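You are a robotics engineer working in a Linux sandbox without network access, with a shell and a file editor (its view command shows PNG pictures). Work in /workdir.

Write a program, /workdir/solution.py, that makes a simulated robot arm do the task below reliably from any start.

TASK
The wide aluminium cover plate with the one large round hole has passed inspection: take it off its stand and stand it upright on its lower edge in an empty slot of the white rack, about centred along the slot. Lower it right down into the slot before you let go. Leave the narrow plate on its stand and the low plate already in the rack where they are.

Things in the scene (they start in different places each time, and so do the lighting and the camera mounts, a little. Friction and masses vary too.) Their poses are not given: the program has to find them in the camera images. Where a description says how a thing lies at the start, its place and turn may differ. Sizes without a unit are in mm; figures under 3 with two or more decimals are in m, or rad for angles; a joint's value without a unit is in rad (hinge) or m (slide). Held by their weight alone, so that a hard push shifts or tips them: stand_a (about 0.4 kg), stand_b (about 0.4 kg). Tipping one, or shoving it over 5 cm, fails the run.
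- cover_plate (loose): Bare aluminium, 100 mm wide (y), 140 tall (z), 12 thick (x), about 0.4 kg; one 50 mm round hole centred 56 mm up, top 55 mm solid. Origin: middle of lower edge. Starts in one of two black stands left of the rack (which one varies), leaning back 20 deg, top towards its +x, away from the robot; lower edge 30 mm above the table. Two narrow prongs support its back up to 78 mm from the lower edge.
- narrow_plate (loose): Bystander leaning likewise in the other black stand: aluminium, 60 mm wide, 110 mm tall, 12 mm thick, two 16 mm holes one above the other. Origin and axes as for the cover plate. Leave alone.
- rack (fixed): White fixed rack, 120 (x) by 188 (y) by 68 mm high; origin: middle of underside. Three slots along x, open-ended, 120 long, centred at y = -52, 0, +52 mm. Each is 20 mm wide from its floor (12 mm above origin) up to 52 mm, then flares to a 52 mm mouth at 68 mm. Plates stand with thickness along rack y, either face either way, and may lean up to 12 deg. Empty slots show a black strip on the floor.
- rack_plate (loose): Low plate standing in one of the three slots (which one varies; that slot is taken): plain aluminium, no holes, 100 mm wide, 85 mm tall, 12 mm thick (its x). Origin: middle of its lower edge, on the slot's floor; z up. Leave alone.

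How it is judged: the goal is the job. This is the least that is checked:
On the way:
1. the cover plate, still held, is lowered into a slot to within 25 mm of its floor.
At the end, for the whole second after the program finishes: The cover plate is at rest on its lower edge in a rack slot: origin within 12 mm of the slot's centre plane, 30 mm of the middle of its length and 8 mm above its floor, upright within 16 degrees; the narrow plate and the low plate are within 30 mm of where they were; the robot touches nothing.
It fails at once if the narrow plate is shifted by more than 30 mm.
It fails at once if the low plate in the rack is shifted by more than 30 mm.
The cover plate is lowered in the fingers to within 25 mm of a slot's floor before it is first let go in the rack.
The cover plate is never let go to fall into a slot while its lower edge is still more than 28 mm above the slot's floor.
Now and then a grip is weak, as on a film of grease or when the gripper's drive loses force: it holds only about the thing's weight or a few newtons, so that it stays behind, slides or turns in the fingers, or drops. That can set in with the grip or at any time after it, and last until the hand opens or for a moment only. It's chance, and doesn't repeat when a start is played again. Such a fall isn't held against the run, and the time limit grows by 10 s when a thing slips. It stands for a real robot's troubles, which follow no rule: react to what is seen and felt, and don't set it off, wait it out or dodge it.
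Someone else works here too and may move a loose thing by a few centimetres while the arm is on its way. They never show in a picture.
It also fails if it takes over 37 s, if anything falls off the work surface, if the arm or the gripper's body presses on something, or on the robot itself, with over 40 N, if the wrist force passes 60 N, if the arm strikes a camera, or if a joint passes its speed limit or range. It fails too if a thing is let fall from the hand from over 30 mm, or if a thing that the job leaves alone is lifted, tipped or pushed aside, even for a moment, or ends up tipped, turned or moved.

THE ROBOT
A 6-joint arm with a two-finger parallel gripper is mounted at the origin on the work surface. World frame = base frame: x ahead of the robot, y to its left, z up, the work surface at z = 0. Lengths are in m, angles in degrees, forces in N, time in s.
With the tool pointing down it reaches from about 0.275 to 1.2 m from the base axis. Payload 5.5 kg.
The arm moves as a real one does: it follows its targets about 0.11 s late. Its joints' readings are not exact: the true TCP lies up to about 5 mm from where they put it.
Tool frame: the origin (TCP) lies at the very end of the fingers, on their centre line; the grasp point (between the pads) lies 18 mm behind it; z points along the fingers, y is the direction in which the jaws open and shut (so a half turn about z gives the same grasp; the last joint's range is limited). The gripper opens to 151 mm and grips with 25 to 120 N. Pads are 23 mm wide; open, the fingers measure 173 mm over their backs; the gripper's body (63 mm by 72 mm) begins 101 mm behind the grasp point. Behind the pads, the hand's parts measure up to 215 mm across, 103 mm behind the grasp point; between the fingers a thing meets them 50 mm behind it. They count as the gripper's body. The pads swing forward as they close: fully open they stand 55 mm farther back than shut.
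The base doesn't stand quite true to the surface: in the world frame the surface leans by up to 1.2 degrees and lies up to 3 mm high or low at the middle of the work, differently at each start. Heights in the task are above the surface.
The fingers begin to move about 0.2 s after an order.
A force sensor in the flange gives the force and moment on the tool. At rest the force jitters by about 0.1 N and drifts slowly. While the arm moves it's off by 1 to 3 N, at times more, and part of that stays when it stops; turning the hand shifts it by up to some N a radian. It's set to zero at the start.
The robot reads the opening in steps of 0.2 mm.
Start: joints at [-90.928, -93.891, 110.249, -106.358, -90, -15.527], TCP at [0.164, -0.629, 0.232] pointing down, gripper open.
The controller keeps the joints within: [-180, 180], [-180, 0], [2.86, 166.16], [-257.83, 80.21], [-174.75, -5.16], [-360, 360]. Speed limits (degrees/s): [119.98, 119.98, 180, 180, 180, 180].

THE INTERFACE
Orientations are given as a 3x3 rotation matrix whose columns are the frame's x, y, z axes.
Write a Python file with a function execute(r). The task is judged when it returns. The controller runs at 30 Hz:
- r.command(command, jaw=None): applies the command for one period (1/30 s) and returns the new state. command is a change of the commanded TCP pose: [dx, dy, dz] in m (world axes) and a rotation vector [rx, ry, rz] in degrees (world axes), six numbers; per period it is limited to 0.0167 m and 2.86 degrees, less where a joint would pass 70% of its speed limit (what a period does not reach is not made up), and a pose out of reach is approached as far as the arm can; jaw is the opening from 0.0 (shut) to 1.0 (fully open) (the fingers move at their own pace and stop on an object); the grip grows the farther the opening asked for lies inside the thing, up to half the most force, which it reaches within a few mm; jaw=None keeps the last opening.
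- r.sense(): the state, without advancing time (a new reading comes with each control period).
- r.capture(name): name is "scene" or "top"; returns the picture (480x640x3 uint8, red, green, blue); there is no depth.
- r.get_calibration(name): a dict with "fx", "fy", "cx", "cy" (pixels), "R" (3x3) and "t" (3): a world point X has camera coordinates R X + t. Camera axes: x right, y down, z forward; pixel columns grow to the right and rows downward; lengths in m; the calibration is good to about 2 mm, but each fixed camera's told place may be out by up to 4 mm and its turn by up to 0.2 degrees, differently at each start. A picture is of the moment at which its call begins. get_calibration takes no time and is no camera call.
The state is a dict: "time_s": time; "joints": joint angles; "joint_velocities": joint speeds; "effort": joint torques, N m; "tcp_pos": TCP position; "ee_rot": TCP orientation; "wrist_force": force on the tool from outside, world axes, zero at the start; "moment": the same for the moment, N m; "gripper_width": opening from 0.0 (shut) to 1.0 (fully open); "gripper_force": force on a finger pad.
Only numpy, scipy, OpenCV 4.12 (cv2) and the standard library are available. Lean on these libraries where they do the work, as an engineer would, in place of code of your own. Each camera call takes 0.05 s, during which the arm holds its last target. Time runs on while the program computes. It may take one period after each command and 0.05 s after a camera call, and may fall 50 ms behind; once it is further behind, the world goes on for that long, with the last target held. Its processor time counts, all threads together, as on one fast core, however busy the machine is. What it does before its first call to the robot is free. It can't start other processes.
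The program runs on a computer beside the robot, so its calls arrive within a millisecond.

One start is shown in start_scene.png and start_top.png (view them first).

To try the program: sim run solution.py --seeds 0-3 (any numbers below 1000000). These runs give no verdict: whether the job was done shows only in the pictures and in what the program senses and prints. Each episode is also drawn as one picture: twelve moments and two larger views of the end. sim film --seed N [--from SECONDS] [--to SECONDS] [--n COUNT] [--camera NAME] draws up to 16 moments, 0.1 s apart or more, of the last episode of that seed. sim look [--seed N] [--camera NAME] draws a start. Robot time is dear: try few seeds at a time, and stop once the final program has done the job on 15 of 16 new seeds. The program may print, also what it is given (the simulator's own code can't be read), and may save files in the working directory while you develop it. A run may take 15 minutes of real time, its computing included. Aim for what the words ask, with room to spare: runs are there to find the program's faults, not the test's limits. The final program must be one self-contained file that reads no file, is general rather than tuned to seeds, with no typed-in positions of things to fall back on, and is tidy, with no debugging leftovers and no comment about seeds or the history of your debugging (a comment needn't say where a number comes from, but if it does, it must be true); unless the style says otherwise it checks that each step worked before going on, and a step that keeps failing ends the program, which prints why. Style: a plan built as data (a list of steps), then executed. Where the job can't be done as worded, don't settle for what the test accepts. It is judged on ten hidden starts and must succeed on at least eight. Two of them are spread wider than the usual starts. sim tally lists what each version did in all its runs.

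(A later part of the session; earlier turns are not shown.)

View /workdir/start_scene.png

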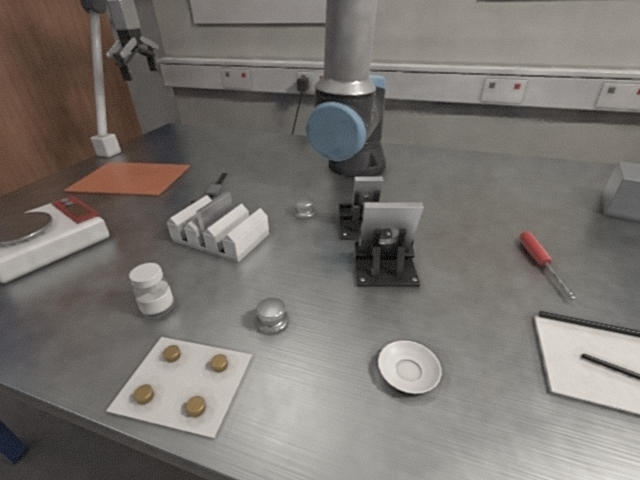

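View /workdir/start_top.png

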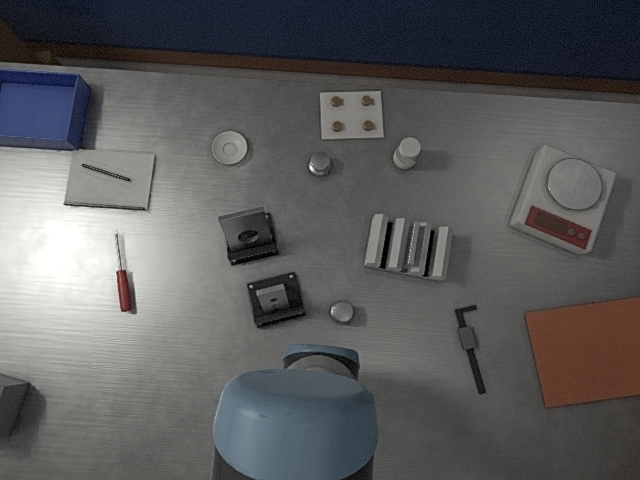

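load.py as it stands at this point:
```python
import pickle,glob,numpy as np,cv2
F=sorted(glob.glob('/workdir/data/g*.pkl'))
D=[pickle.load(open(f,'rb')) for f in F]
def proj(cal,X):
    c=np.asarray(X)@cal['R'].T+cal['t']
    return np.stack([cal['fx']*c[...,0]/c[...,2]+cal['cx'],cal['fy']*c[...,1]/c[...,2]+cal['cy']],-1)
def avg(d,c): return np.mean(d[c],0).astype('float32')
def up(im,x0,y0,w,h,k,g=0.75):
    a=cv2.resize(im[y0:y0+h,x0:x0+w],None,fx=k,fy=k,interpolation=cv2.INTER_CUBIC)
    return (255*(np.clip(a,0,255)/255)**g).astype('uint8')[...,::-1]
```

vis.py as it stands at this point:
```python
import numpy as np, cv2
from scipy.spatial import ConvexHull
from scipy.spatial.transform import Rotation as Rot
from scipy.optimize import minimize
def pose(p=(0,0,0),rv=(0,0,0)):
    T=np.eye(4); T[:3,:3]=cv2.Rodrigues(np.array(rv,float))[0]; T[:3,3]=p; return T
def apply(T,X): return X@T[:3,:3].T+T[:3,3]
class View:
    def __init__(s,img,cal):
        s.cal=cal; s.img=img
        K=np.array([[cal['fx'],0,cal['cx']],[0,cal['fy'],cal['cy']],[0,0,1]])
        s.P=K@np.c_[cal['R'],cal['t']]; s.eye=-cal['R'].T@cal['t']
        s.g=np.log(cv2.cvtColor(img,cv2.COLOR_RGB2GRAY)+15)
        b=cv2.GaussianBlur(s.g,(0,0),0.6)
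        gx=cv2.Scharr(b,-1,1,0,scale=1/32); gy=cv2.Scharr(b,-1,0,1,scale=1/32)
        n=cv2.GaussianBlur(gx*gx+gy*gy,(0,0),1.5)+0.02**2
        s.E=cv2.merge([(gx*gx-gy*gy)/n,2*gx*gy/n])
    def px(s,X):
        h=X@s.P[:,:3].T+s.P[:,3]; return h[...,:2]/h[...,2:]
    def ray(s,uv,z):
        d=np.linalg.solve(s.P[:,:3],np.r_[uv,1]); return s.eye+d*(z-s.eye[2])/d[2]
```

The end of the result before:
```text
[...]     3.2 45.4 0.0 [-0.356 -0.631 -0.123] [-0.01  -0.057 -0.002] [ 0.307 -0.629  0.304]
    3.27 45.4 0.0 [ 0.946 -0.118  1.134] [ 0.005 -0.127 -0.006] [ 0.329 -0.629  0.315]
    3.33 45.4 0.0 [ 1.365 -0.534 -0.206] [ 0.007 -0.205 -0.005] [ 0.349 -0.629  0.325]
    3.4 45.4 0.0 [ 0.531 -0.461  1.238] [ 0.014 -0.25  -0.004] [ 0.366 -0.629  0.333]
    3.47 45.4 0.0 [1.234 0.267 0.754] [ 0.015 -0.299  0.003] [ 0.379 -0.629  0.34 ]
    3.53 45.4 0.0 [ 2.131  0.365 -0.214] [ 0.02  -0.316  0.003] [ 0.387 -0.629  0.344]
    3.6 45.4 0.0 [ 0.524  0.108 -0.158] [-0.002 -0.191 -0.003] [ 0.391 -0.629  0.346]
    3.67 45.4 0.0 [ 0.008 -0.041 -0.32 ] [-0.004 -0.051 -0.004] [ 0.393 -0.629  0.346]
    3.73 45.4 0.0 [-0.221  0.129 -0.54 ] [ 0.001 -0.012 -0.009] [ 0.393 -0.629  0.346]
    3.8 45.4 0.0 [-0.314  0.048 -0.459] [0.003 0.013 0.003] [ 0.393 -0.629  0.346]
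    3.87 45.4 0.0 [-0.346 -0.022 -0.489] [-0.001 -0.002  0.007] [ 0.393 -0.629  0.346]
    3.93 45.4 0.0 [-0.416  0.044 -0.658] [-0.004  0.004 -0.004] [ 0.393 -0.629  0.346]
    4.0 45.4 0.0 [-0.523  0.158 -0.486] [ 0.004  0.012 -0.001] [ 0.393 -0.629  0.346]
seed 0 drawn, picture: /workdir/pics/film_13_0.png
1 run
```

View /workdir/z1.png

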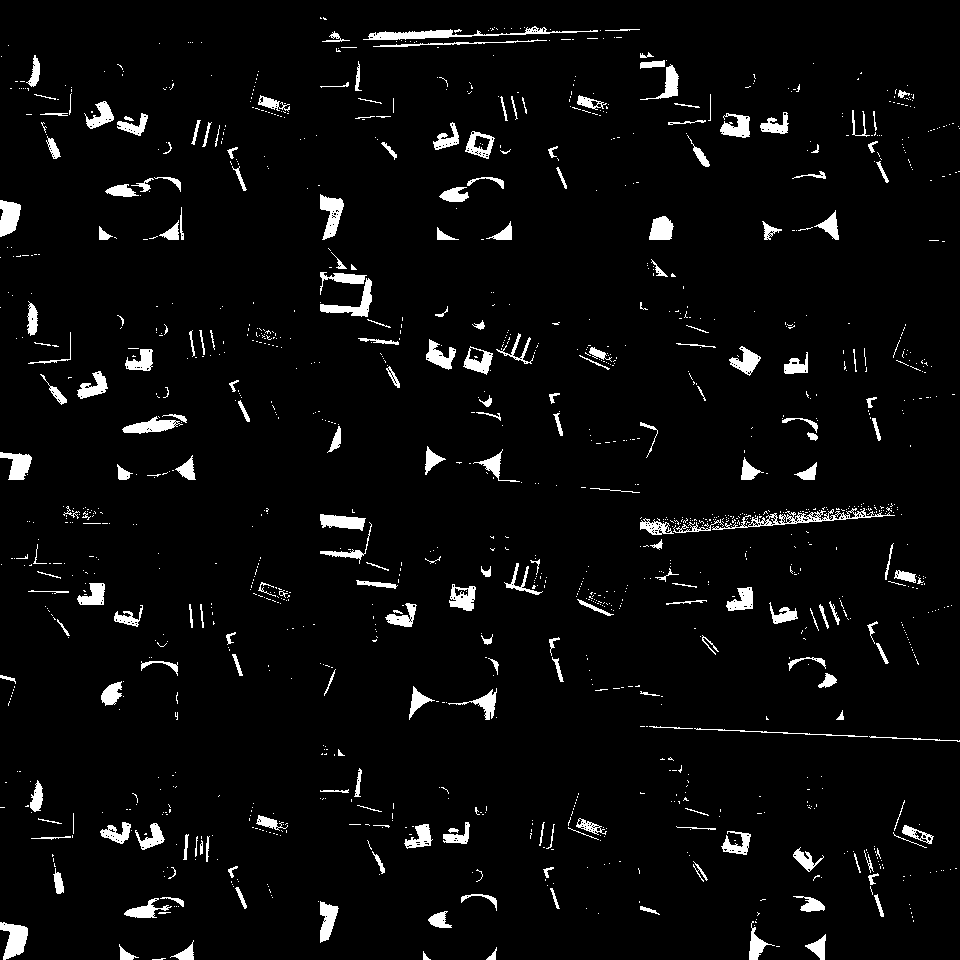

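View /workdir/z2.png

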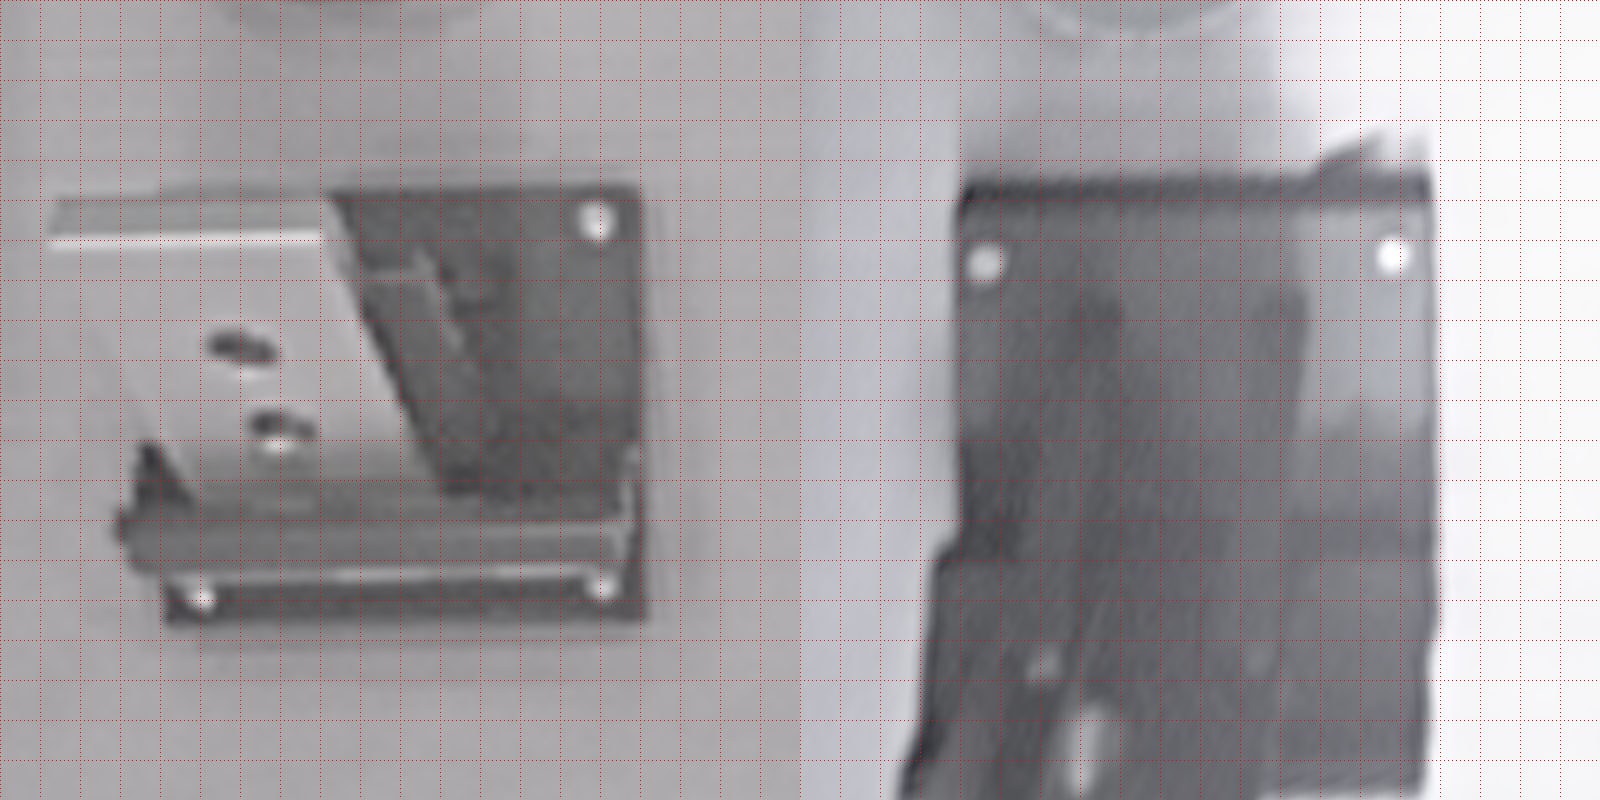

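```bash
cd /workdir; cat >> vis.py <<'E'
class Shape:
    def __init__(s,prisms,rings=(),step=0.004):
        """prisms: (section [(y,z)], x0, x1, T) mm"""
        s.solids=[];P=[];Dd=[]
        for sec,x0,x1,T in prisms:
            a,b=[apply(T,np.c_[np.full(len(sec),x),sec]/1000) for x in (x0,x1)]
            s.solids.append(np.unique(ConvexHull(np.r_[a,b]).equations.round(7),axis=0))
            for p,q in [*zip(a,b),*zip(a,np.roll(a,1,0)),*zip(b,np.roll(b,1,0))]:
                n=max(1,round(np.linalg.norm(q-p)/step))
                P.append(p+np.outer((np.arange(n)+.5)/n,q-p)); Dd.append(np.tile((q-p)/n,(n,1)))
        for x,z,r in rings:
            n=max(8,round(2*np.pi*r/1000/step)); a=np.arange(n)*2*np.pi/n
            P.append(np.c_[np.full(n,x),r*np.cos(a),z+r*np.sin(a)]/1000); Dd.append(np.c_[0*a,-np.sin(a),np.cos(a)]*2*np.pi*r/n/1000)
        s.p=np.vstack(P); s.d=np.vstack(Dd)
    def hides(s,X,eye):
        hid=np.zeros(len(X),bool)
        for eq in s.solids:
            a=X@eq[:,:3].T+eq[:,3]+2e-4; b=eq[:,:3]@eye+eq[:,3]+2e-4
            t=a/(a-b+1e-12)
            lo=np.where(a>b,t,0).max(1).clip(0); hi=np.where(a<b,t,1).min(1).clip(None,1)
            hid|=lo<hi
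        return hid
    def seen(s,T,v,others=()):
        k=~s.hides(s.p,apply(np.linalg.inv(T),v.eye))
        for o,To in others:
            Ti=np.linalg.inv(To); k&=~o.hides(apply(Ti@T,s.p),apply(Ti,v.eye))
        return s.p[k],s.d[k]
def box(x0,x1,y0,y1,z0,z1,T=np.eye(4)): return ([(y0,z0),(y1,z0),(y1,z1),(y0,z1)],x0,x1,T)
COVER=Shape([box(-6,6,-50,50,0,140)],[(-6,56,25),(6,56,25)])
NARROW=Shape([box(-6,6,-30,30,0,110)])
RACK=Shape([box(-60,60,-94,94,0,12)]+[([(y-16,12),(y+16,12),(y+16,52),(y,68),(y-16,52)],-60,60,np.eye(4)) for y in (-78,-26,26,78)],step=0.005)
BASE=Shape([box(-55,55,-60,60,0,8)])
def match(v,edges,T,shifts,blur=False):
    p,d=edges; X=apply(T,p)
    e=v.px(X+d@T[:3,:3].T)-v.px(X); L=np.linalg.norm(e,axis=1)+1e-9
    w=(np.c_[e[:,1]**2-e[:,0]**2,-2*e[:,0]*e[:,1]]/L[:,None]).astype('f4')
    h=(X@v.P[:,:3].T+v.P[:,3]).astype('f4').T[:,None]+(np.atleast_2d(shifts)@v.P[:,:3].T).astype('f4').T[:,:,None]
    m=cv2.remap(v.Eb if blur else v.E,h[0]/h[2],h[1]/h[2],cv2.INTER_LINEAR)
    return m.reshape(len(m),-1)@w.ravel(),L.sum()
def grid(*ax): return np.stack(np.meshgrid(*ax,indexing='ij'),-1).reshape(-1,len(ax))
def draw(v,items,k=4):
    uv=np.vstack([v.px(apply(T,s.seen(T,v)[0])) for s,T in items])
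    x0,y0=(uv.min(0)-8).astype(int).clip(0); w,h=(uv.max(0)+8).astype(int)-(x0,y0)
    a=cv2.resize(v.img[y0:y0+h,x0:x0+w],None,fx=k,fy=k,interpolation=cv2.INTER_CUBIC)
    a=(255*(np.clip(a,0,255)/255)**.7).astype('uint8')[...,::-1].copy()
    for q in uv: cv2.circle(a,tuple(np.round((q-(x0,y0)+.5)*k-.5).astype(int)),1,(0,0,255),-1)
    return a
def tile(ims,n,w,h):
    o=np.zeros((-(-len(ims)//n)*h,n*w,3),'uint8')
    for i,a in enumerate(ims):
        a=a[:h,:w]; o[i//n*h:i//n*h+a.shape[0],i%n*w:i%n*w+a.shape[1]]=a
    return o
E
sed -i 's|        s.E=cv2.merge(\(.*\))$|&; s.Eb=cv2.GaussianBlur(s.E,(0,0),1.0)|' vis.py
cat > m2.py <<'E'
from load import *; from vis import *
import time
np.set_printoptions(precision=1,suppress=True,linewidth=200)
LEAN=pose((0,0,.03),(0,np.radians(20),0))
def sweep(shape,v,Ts,sh):
    best=(-1e9,)
    for T in Ts:
        s,L=match(v,shape.seen(T,v),T,sh,True); i=s.argmax()
        if s[i]>best[0]: best=(s[i],pose(sh[i])@T)
    return best
def polish(shape,vs,T,dofs):
    E=[shape.seen(T,v) for v in vs]
    def mk(x):
        q=np.zeros(6); q[dofs]=x; U=T.copy(); U[:3,3]+=q[:3]*.002; U[:3,:3]=pose(rv=q[3:]*.03)[:3,:3]@T[:3,:3]; return U
    f=lambda x:-sum(match(v,e,mk(x),np.zeros(3))[0][0] for v,e in zip(vs,E))
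    n=len(dofs); o=minimize(f,np.zeros(n),method='Nelder-Mead',options=dict(initial_simplex=np.r_[np.zeros((1,n)),np.eye(n)*.6],xatol=.05,fatol=.3))
    return -o.fun/sum(match(v,e,T,np.zeros(3))[1] for v,e in zip(vs,E)),mk(o.x)
yaw=lambda T:np.degrees(np.arctan2(-T[0,1],T[1,1]))
ims=[];ims2=[];res=[]
for d in D:
    v=View(avg(d,'top'),d['top_cal']); vs=View(avg(d,'scene'),d['scene_cal'])
    t=time.time()
    sh=grid(np.arange(-.2,.2,.004),np.arange(-.25,.25,.004),[0])
    g=np.arange(-.016,.0161,.002); loc=grid(g,g,[0])
    s,T=sweep(COVER,v,[pose((.55,.22,0),(0,0,a))@LEAN for a in np.radians(np.arange(-50,51,4))],sh)
    q,T=polish(COVER,[v],T,[0,1,5])
    s,T2=sweep(COVER,vs,[T],loc); q2,T2=polish(COVER,[vs],T2,[0,1,5])
    B=T@np.linalg.inv(LEAN)
    s,B=sweep(BASE,v,[B@pose((.02,0,0))],loc*1.5); qb,B=polish(BASE,[v],B,[0,1,5])
    s,B2=sweep(BASE,vs,[B],loc); qb2,B2=polish(BASE,[vs],B2,[0,1,5])
    s,K=sweep(RACK,v,[pose((.55,-.2,0),(0,0,a)) for a in np.radians(np.arange(-40,41,4))],sh)
    qr,K=polish(RACK,[v],K,[0,1,5])
    s,K2=sweep(RACK,vs,[K],loc); qr2,K2=polish(RACK,[vs],K2,[0,1,5])
    print('%.1fs'%(time.time()-t),np.array([q,q2,qb,qb2,qr,qr2])*100,T[:2,3]*1e3,(T2-T)[:2,3]*1e3,np.array([yaw(x) for x in (T,T2,B,B2)]),(np.linalg.inv(B)@T)[:2,3]*1e3,K[:2,3]*1e3,(K2-K)[:2,3]*1e3,np.array([yaw(K),yaw(K2)]))
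    ims+=[draw(v,[(COVER,T),(BASE,B)]),draw(vs,[(COVER,T2),(BASE,B2)])]; ims2+=[draw(v,[(RACK,K)],3),draw(vs,[(RACK,K2)],3)]
    res.append((T,T2,B,B2,K,K2))
pickle.dump(res,open('res.pkl','wb'))
cv2.imwrite('z1.png',tile(ims,6,330,420));cv2.imwrite('z2.png',tile(ims2,6,330,260))
E
OMP_NUM_THREADS=1 python m2.py
```

View /workdir/z1.png

View /workdir/z2.png

```text
6.4s [105.2 107.8  97.   62.6 114.1  93.6] [504.3 145.2] [-18.6  -6.3] [-20.6 -19.8 -21.1 -21.2] [-26.6   3.1] [ 448.6 -223.5] [-11.8  -6.1] [-16.1 -15.7]
5.9s [ 91.  107.8 121.2 101.1 111.2  95.8] [430.1 183.9] [10.5 -4.9] [12.3 13.3 12.5 12.6] [-26.3   3. ] [ 581.9 -163.9] [ 8.4 -3. ] [8.9 8.6]
6.0s [117.7 107.6 100.6  77.8 117.8  71.1] [511.7 130.9] [-3.8  2. ] [-11.6 -11.8 -12.1 -11.6] [-24.8  -0.9] [ 486.4 -312.7] [ 5.7 11.6] [-5.2 -5.6]
6.2s [104.7  92.7 134.2  98.4 117.3  92.7] [406.7 347.5] [-9.9  0.5] [ 8.7  8.5  8.8 10.2] [-25.9   1.7] [ 580.1 -217.3] [8.7 1.2] [1.7 2. ]
6.2s [128.2 107.5 121.7  76.3 107.2  93.9] [497.5 227.1] [2.2 3.1] [-19.2 -19.4 -20.2 -19.3] [-28.3  -2.8] [ 610.9 -149.5] [1.2 4.3] [-17.2 -17.1]
6.2s [ 85.9  85.8 121.9 108.9 108.   86.2] [498.5  40.4] [-5.9 -5.1] [3.3 6.9 3.7 4.1] [-26.8   5.5] [ 553.8 -256. ] [-3.6 -5.8] [7.  7.7]
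6.2s [ 79.8 102.8  73.7  87.8 106.5  86.1] [440.  142.1] [-2.7  2.8] [ -5.7 -12.3  -0.7 -11.9] [-23.8 -14.9] [ 461.8 -207.6] [-1.8 -2. ] [4.7 4.7]
5.7s [138.   84.1 137.7 113.6 101.3  95.4] [399.1 393.5] [-13.4   6.6] [-4.2 -6.5 -4.4 -3.5] [-26.8  -4.3] [ 676.9 -195.2] [-1.7  1.6] [-10.1  -9.6]
5.7s [ 98.   95.7 140.9 100.3  97.5  80.4] [458.   69.5] [8.6 2.7] [7.8 8.7 7.3 8.2] [-26.   -3.9] [ 444.  -166.1] [4.6 4. ] [13.7 14.2]
5.7s [ 85.8  91.2 103.8  84.5 119.8  88. ] [578.7 235. ] [-1.8  2. ] [-22.5 -24.7 -24.9 -23.6] [-24.6   1.8] [ 485.  -174.2] [-8.5 -0.1] [-7.6 -7.6]
5.6s [101.6 104.4 115.4  83.1 123.7  84.9] [527.2 119.3] [-4.8  1.1] [-2.7 -0.8 -3.2 -2.1] [-21.4   3.8] [ 546.8 -313.3] [3.7 4.6] [-9.5 -9.2]
5.6s [114.   94.4 139.1  94.9 114.9  80.9] [428.6 -10.9] [10.1  0.9] [-42.7 -43.  -43.3 -42.6] [-27.5  -4.3] [ 438.3 -312.4] [ 4.6 -0.8] [16.5 16.3]
```

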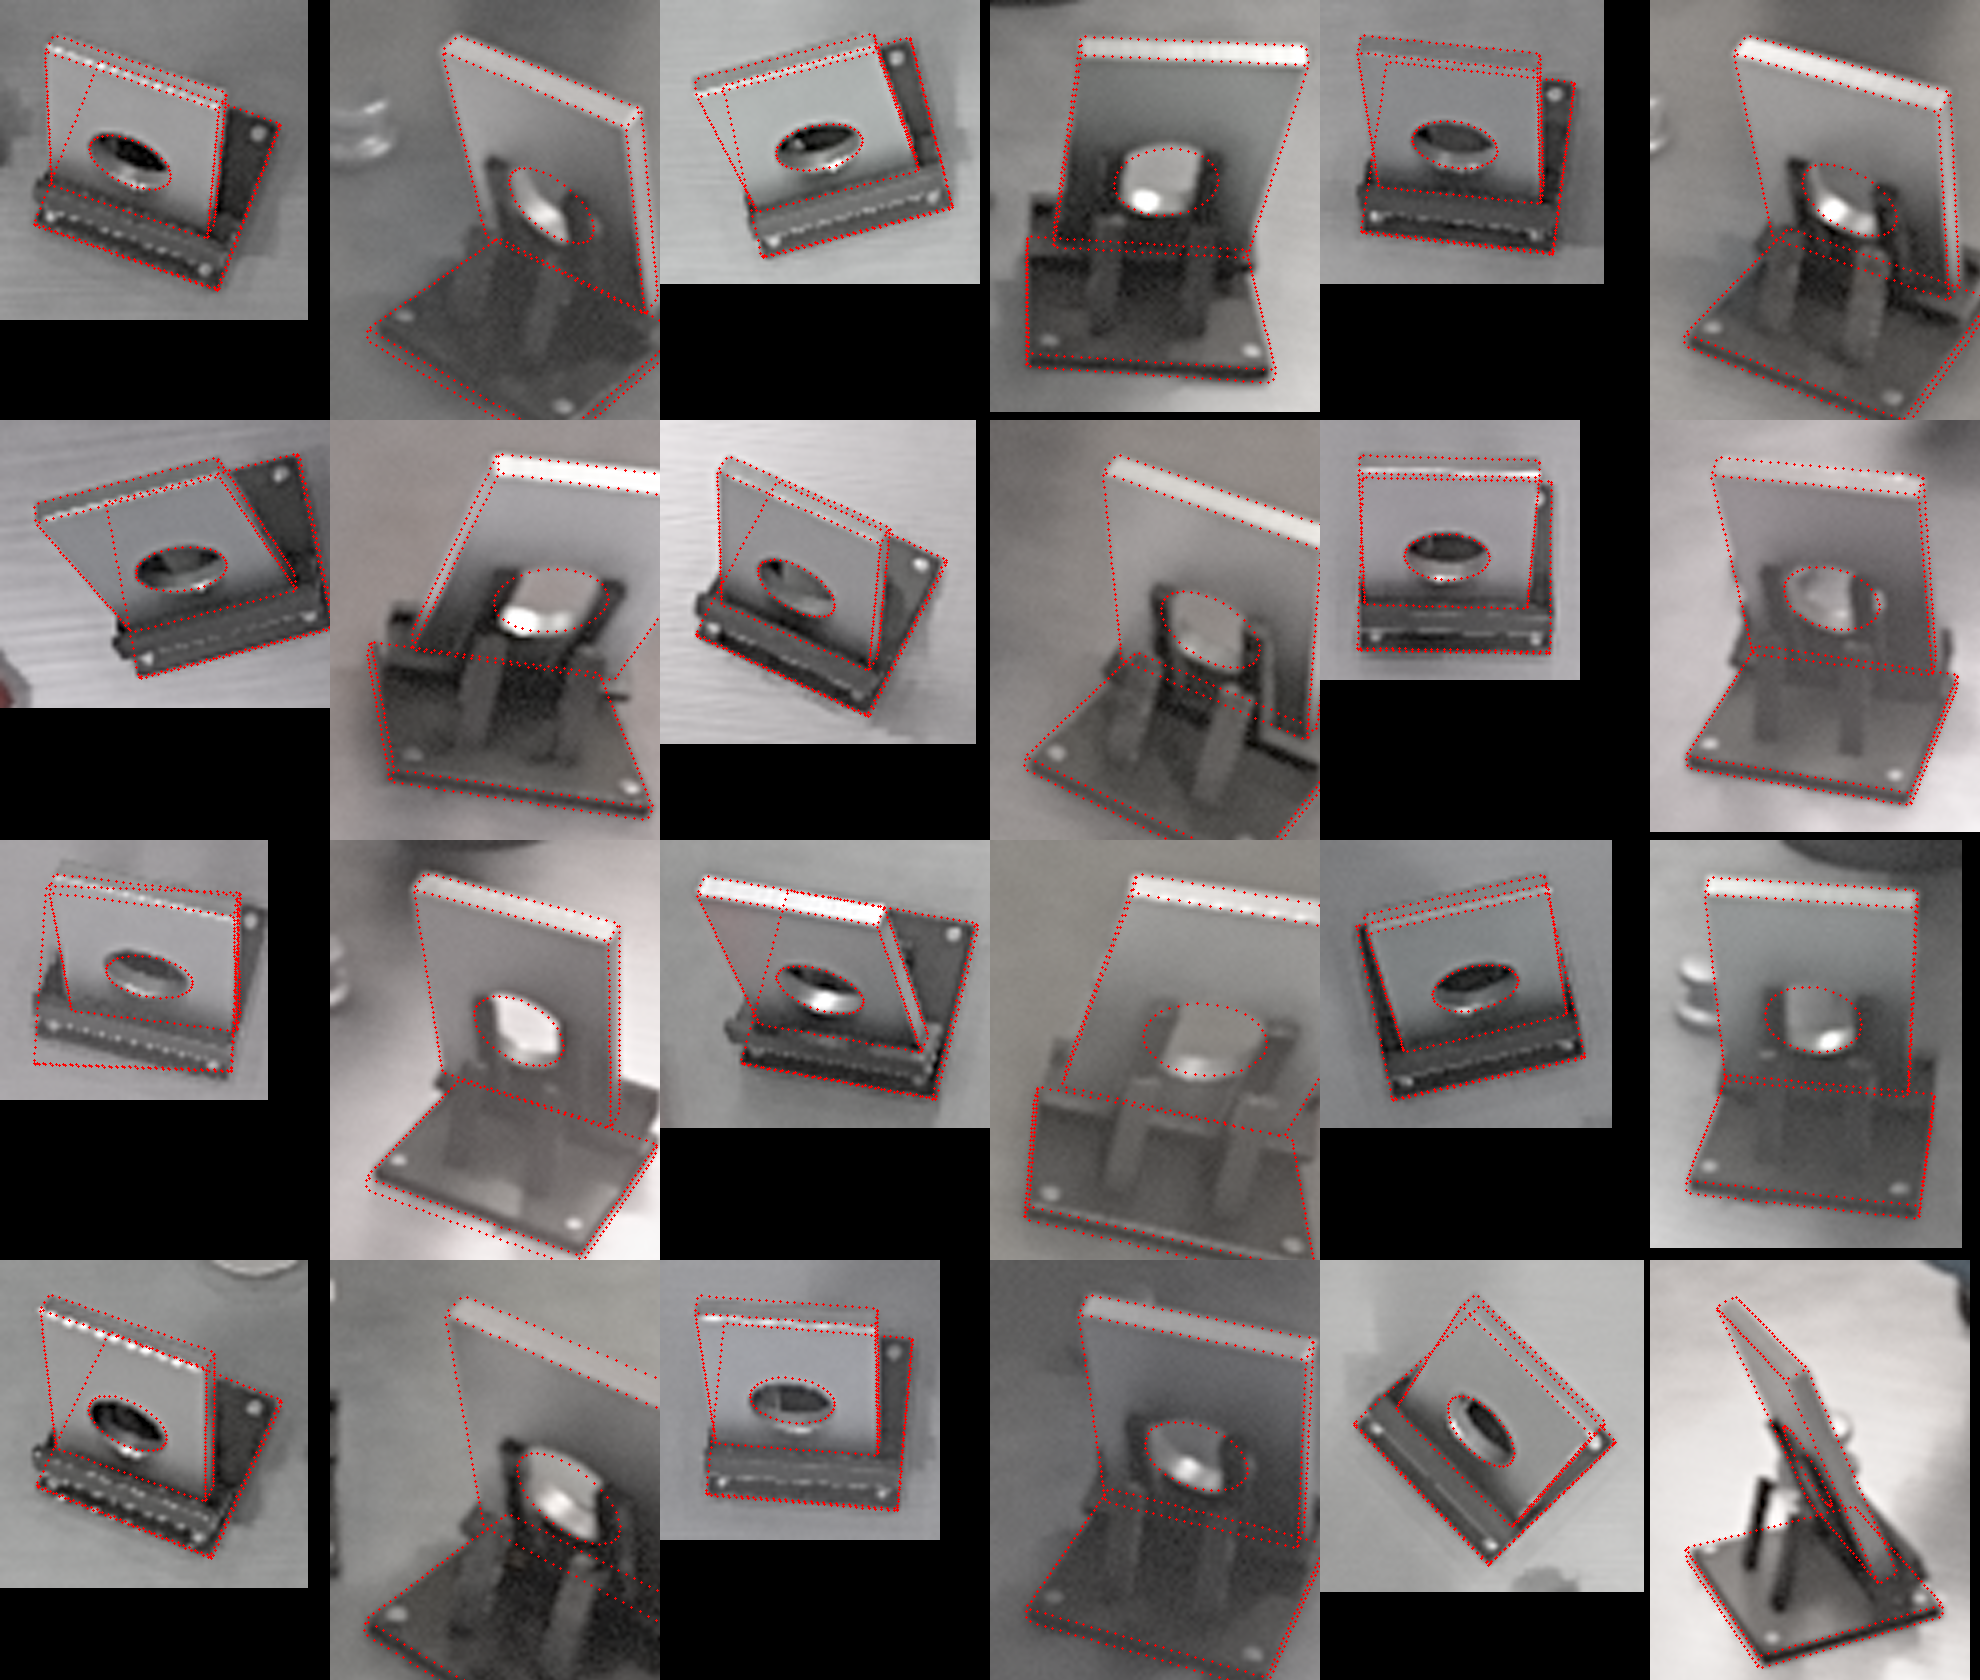

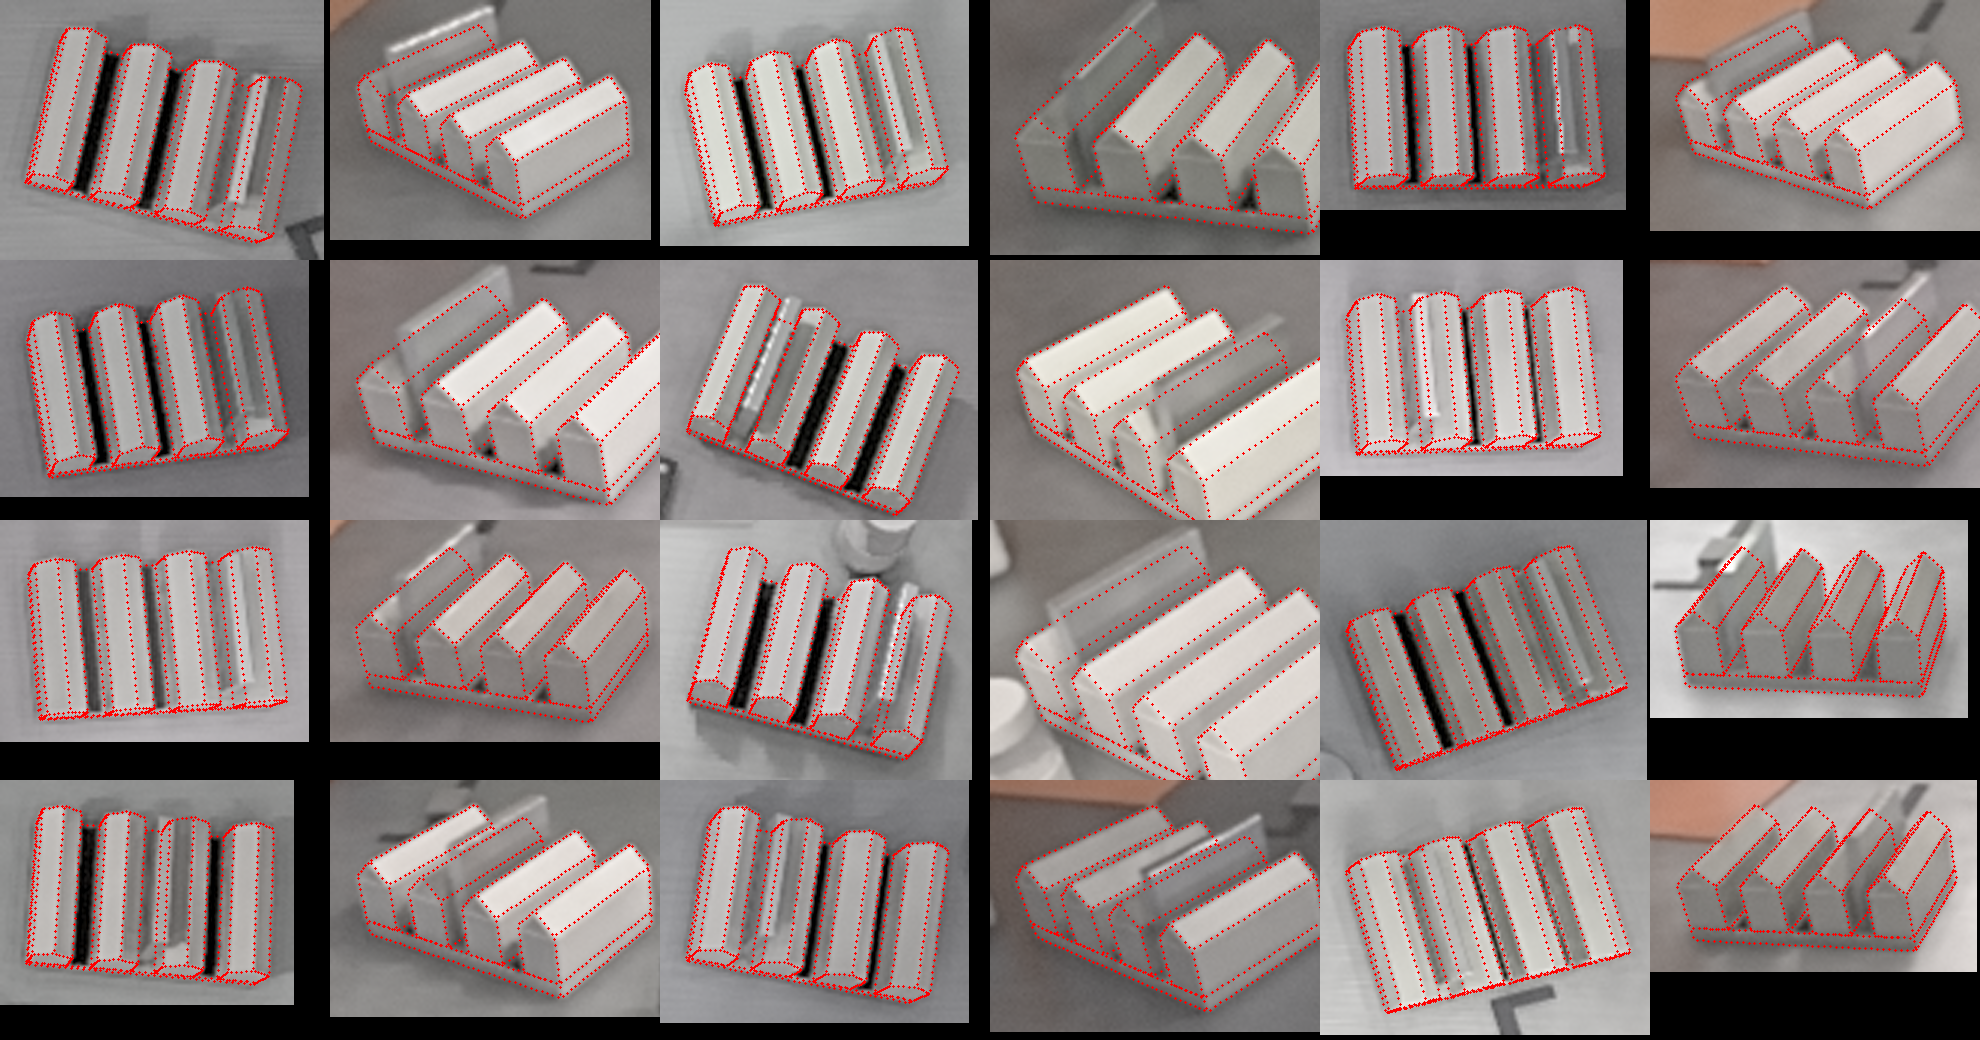

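```bash
cd /workdir; cat > m3.py <<'E'
from load import *; from vis import *
res=pickle.load(open('res.pkl','rb'))
xs=np.arange(-40,100,.5)/1e3; zs=np.arange(110,-40,-.5)/1e3
H=[0,0];im=[0,0];cols=[]
for i,(d,(T,T2,B,B2,K,K2)) in enumerate(zip(D,res)):
    if i==6: continue
    for k,(c,U) in enumerate((('top',T),('scene',T2))):
        v=View(avg(d,c),d[c+'_cal'])
        ys=np.arange(-.055,.056,.004) if k==0 else np.r_[-.055,-.052,.052,.055]
        p=np.c_[0*ys,ys,0*ys]; dd=np.tile([0,.004,0],(len(ys),1))
        g=grid(zs,xs); sh=np.c_[g[:,1],0*g[:,0],g[:,0]]@U[:3,:3].T
        H[k]+=np.concatenate([match(v,(p,dd),U,s)[0] for s in np.array_split(sh,8)]).reshape(len(zs),-1)
o=[cv2.resize(cv2.normalize(h,None,0,255,cv2.NORM_MINMAX).astype('uint8'),None,fx=2,fy=2) for h in H]
o=[cv2.cvtColor(a,cv2.COLOR_GRAY2BGR) for a in o]
# side rectification on the plane y=+60 of the stand, and on the plate's back plane
for i,mode in ((11,0),(0,0),(4,0),(1,1),(3,1),(8,1)):
    d=D[i];U=res[i][1]; v=View(avg(d,'scene'),d['scene_cal'])
    oy=(np.linalg.inv(res[i][2])@res[i][0])[1,3]
    g=grid(zs,xs); X=np.c_[g[:,1],0*g[:,0]+.06-oy,g[:,0]] if mode==0 else np.c_[0*g[:,0]+.012,g[:,1]*1-.03-oy,g[:,0]]
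    a=cv2.remap(v.img,v.px(apply(U,X)).astype('f4').reshape(len(zs),-1,2),None,cv2.INTER_CUBIC)
    o.append(cv2.resize((255*(np.clip(a*1.6,0,255)/255)**.7).astype('uint8'),None,fx=2,fy=2))
for a in o:
    for k in range(0,600,40): a[k,::4]=(0,0,255)
    for k in range(0,560,40): a[::4,k]=(0,0,255)
    a[440,::2]=(0,255,0); a[::2,160]=(0,255,0)
cv2.imwrite('z1.png',tile(o,4,560,600))
E
python m3.py
```

View /workdir/z1.png

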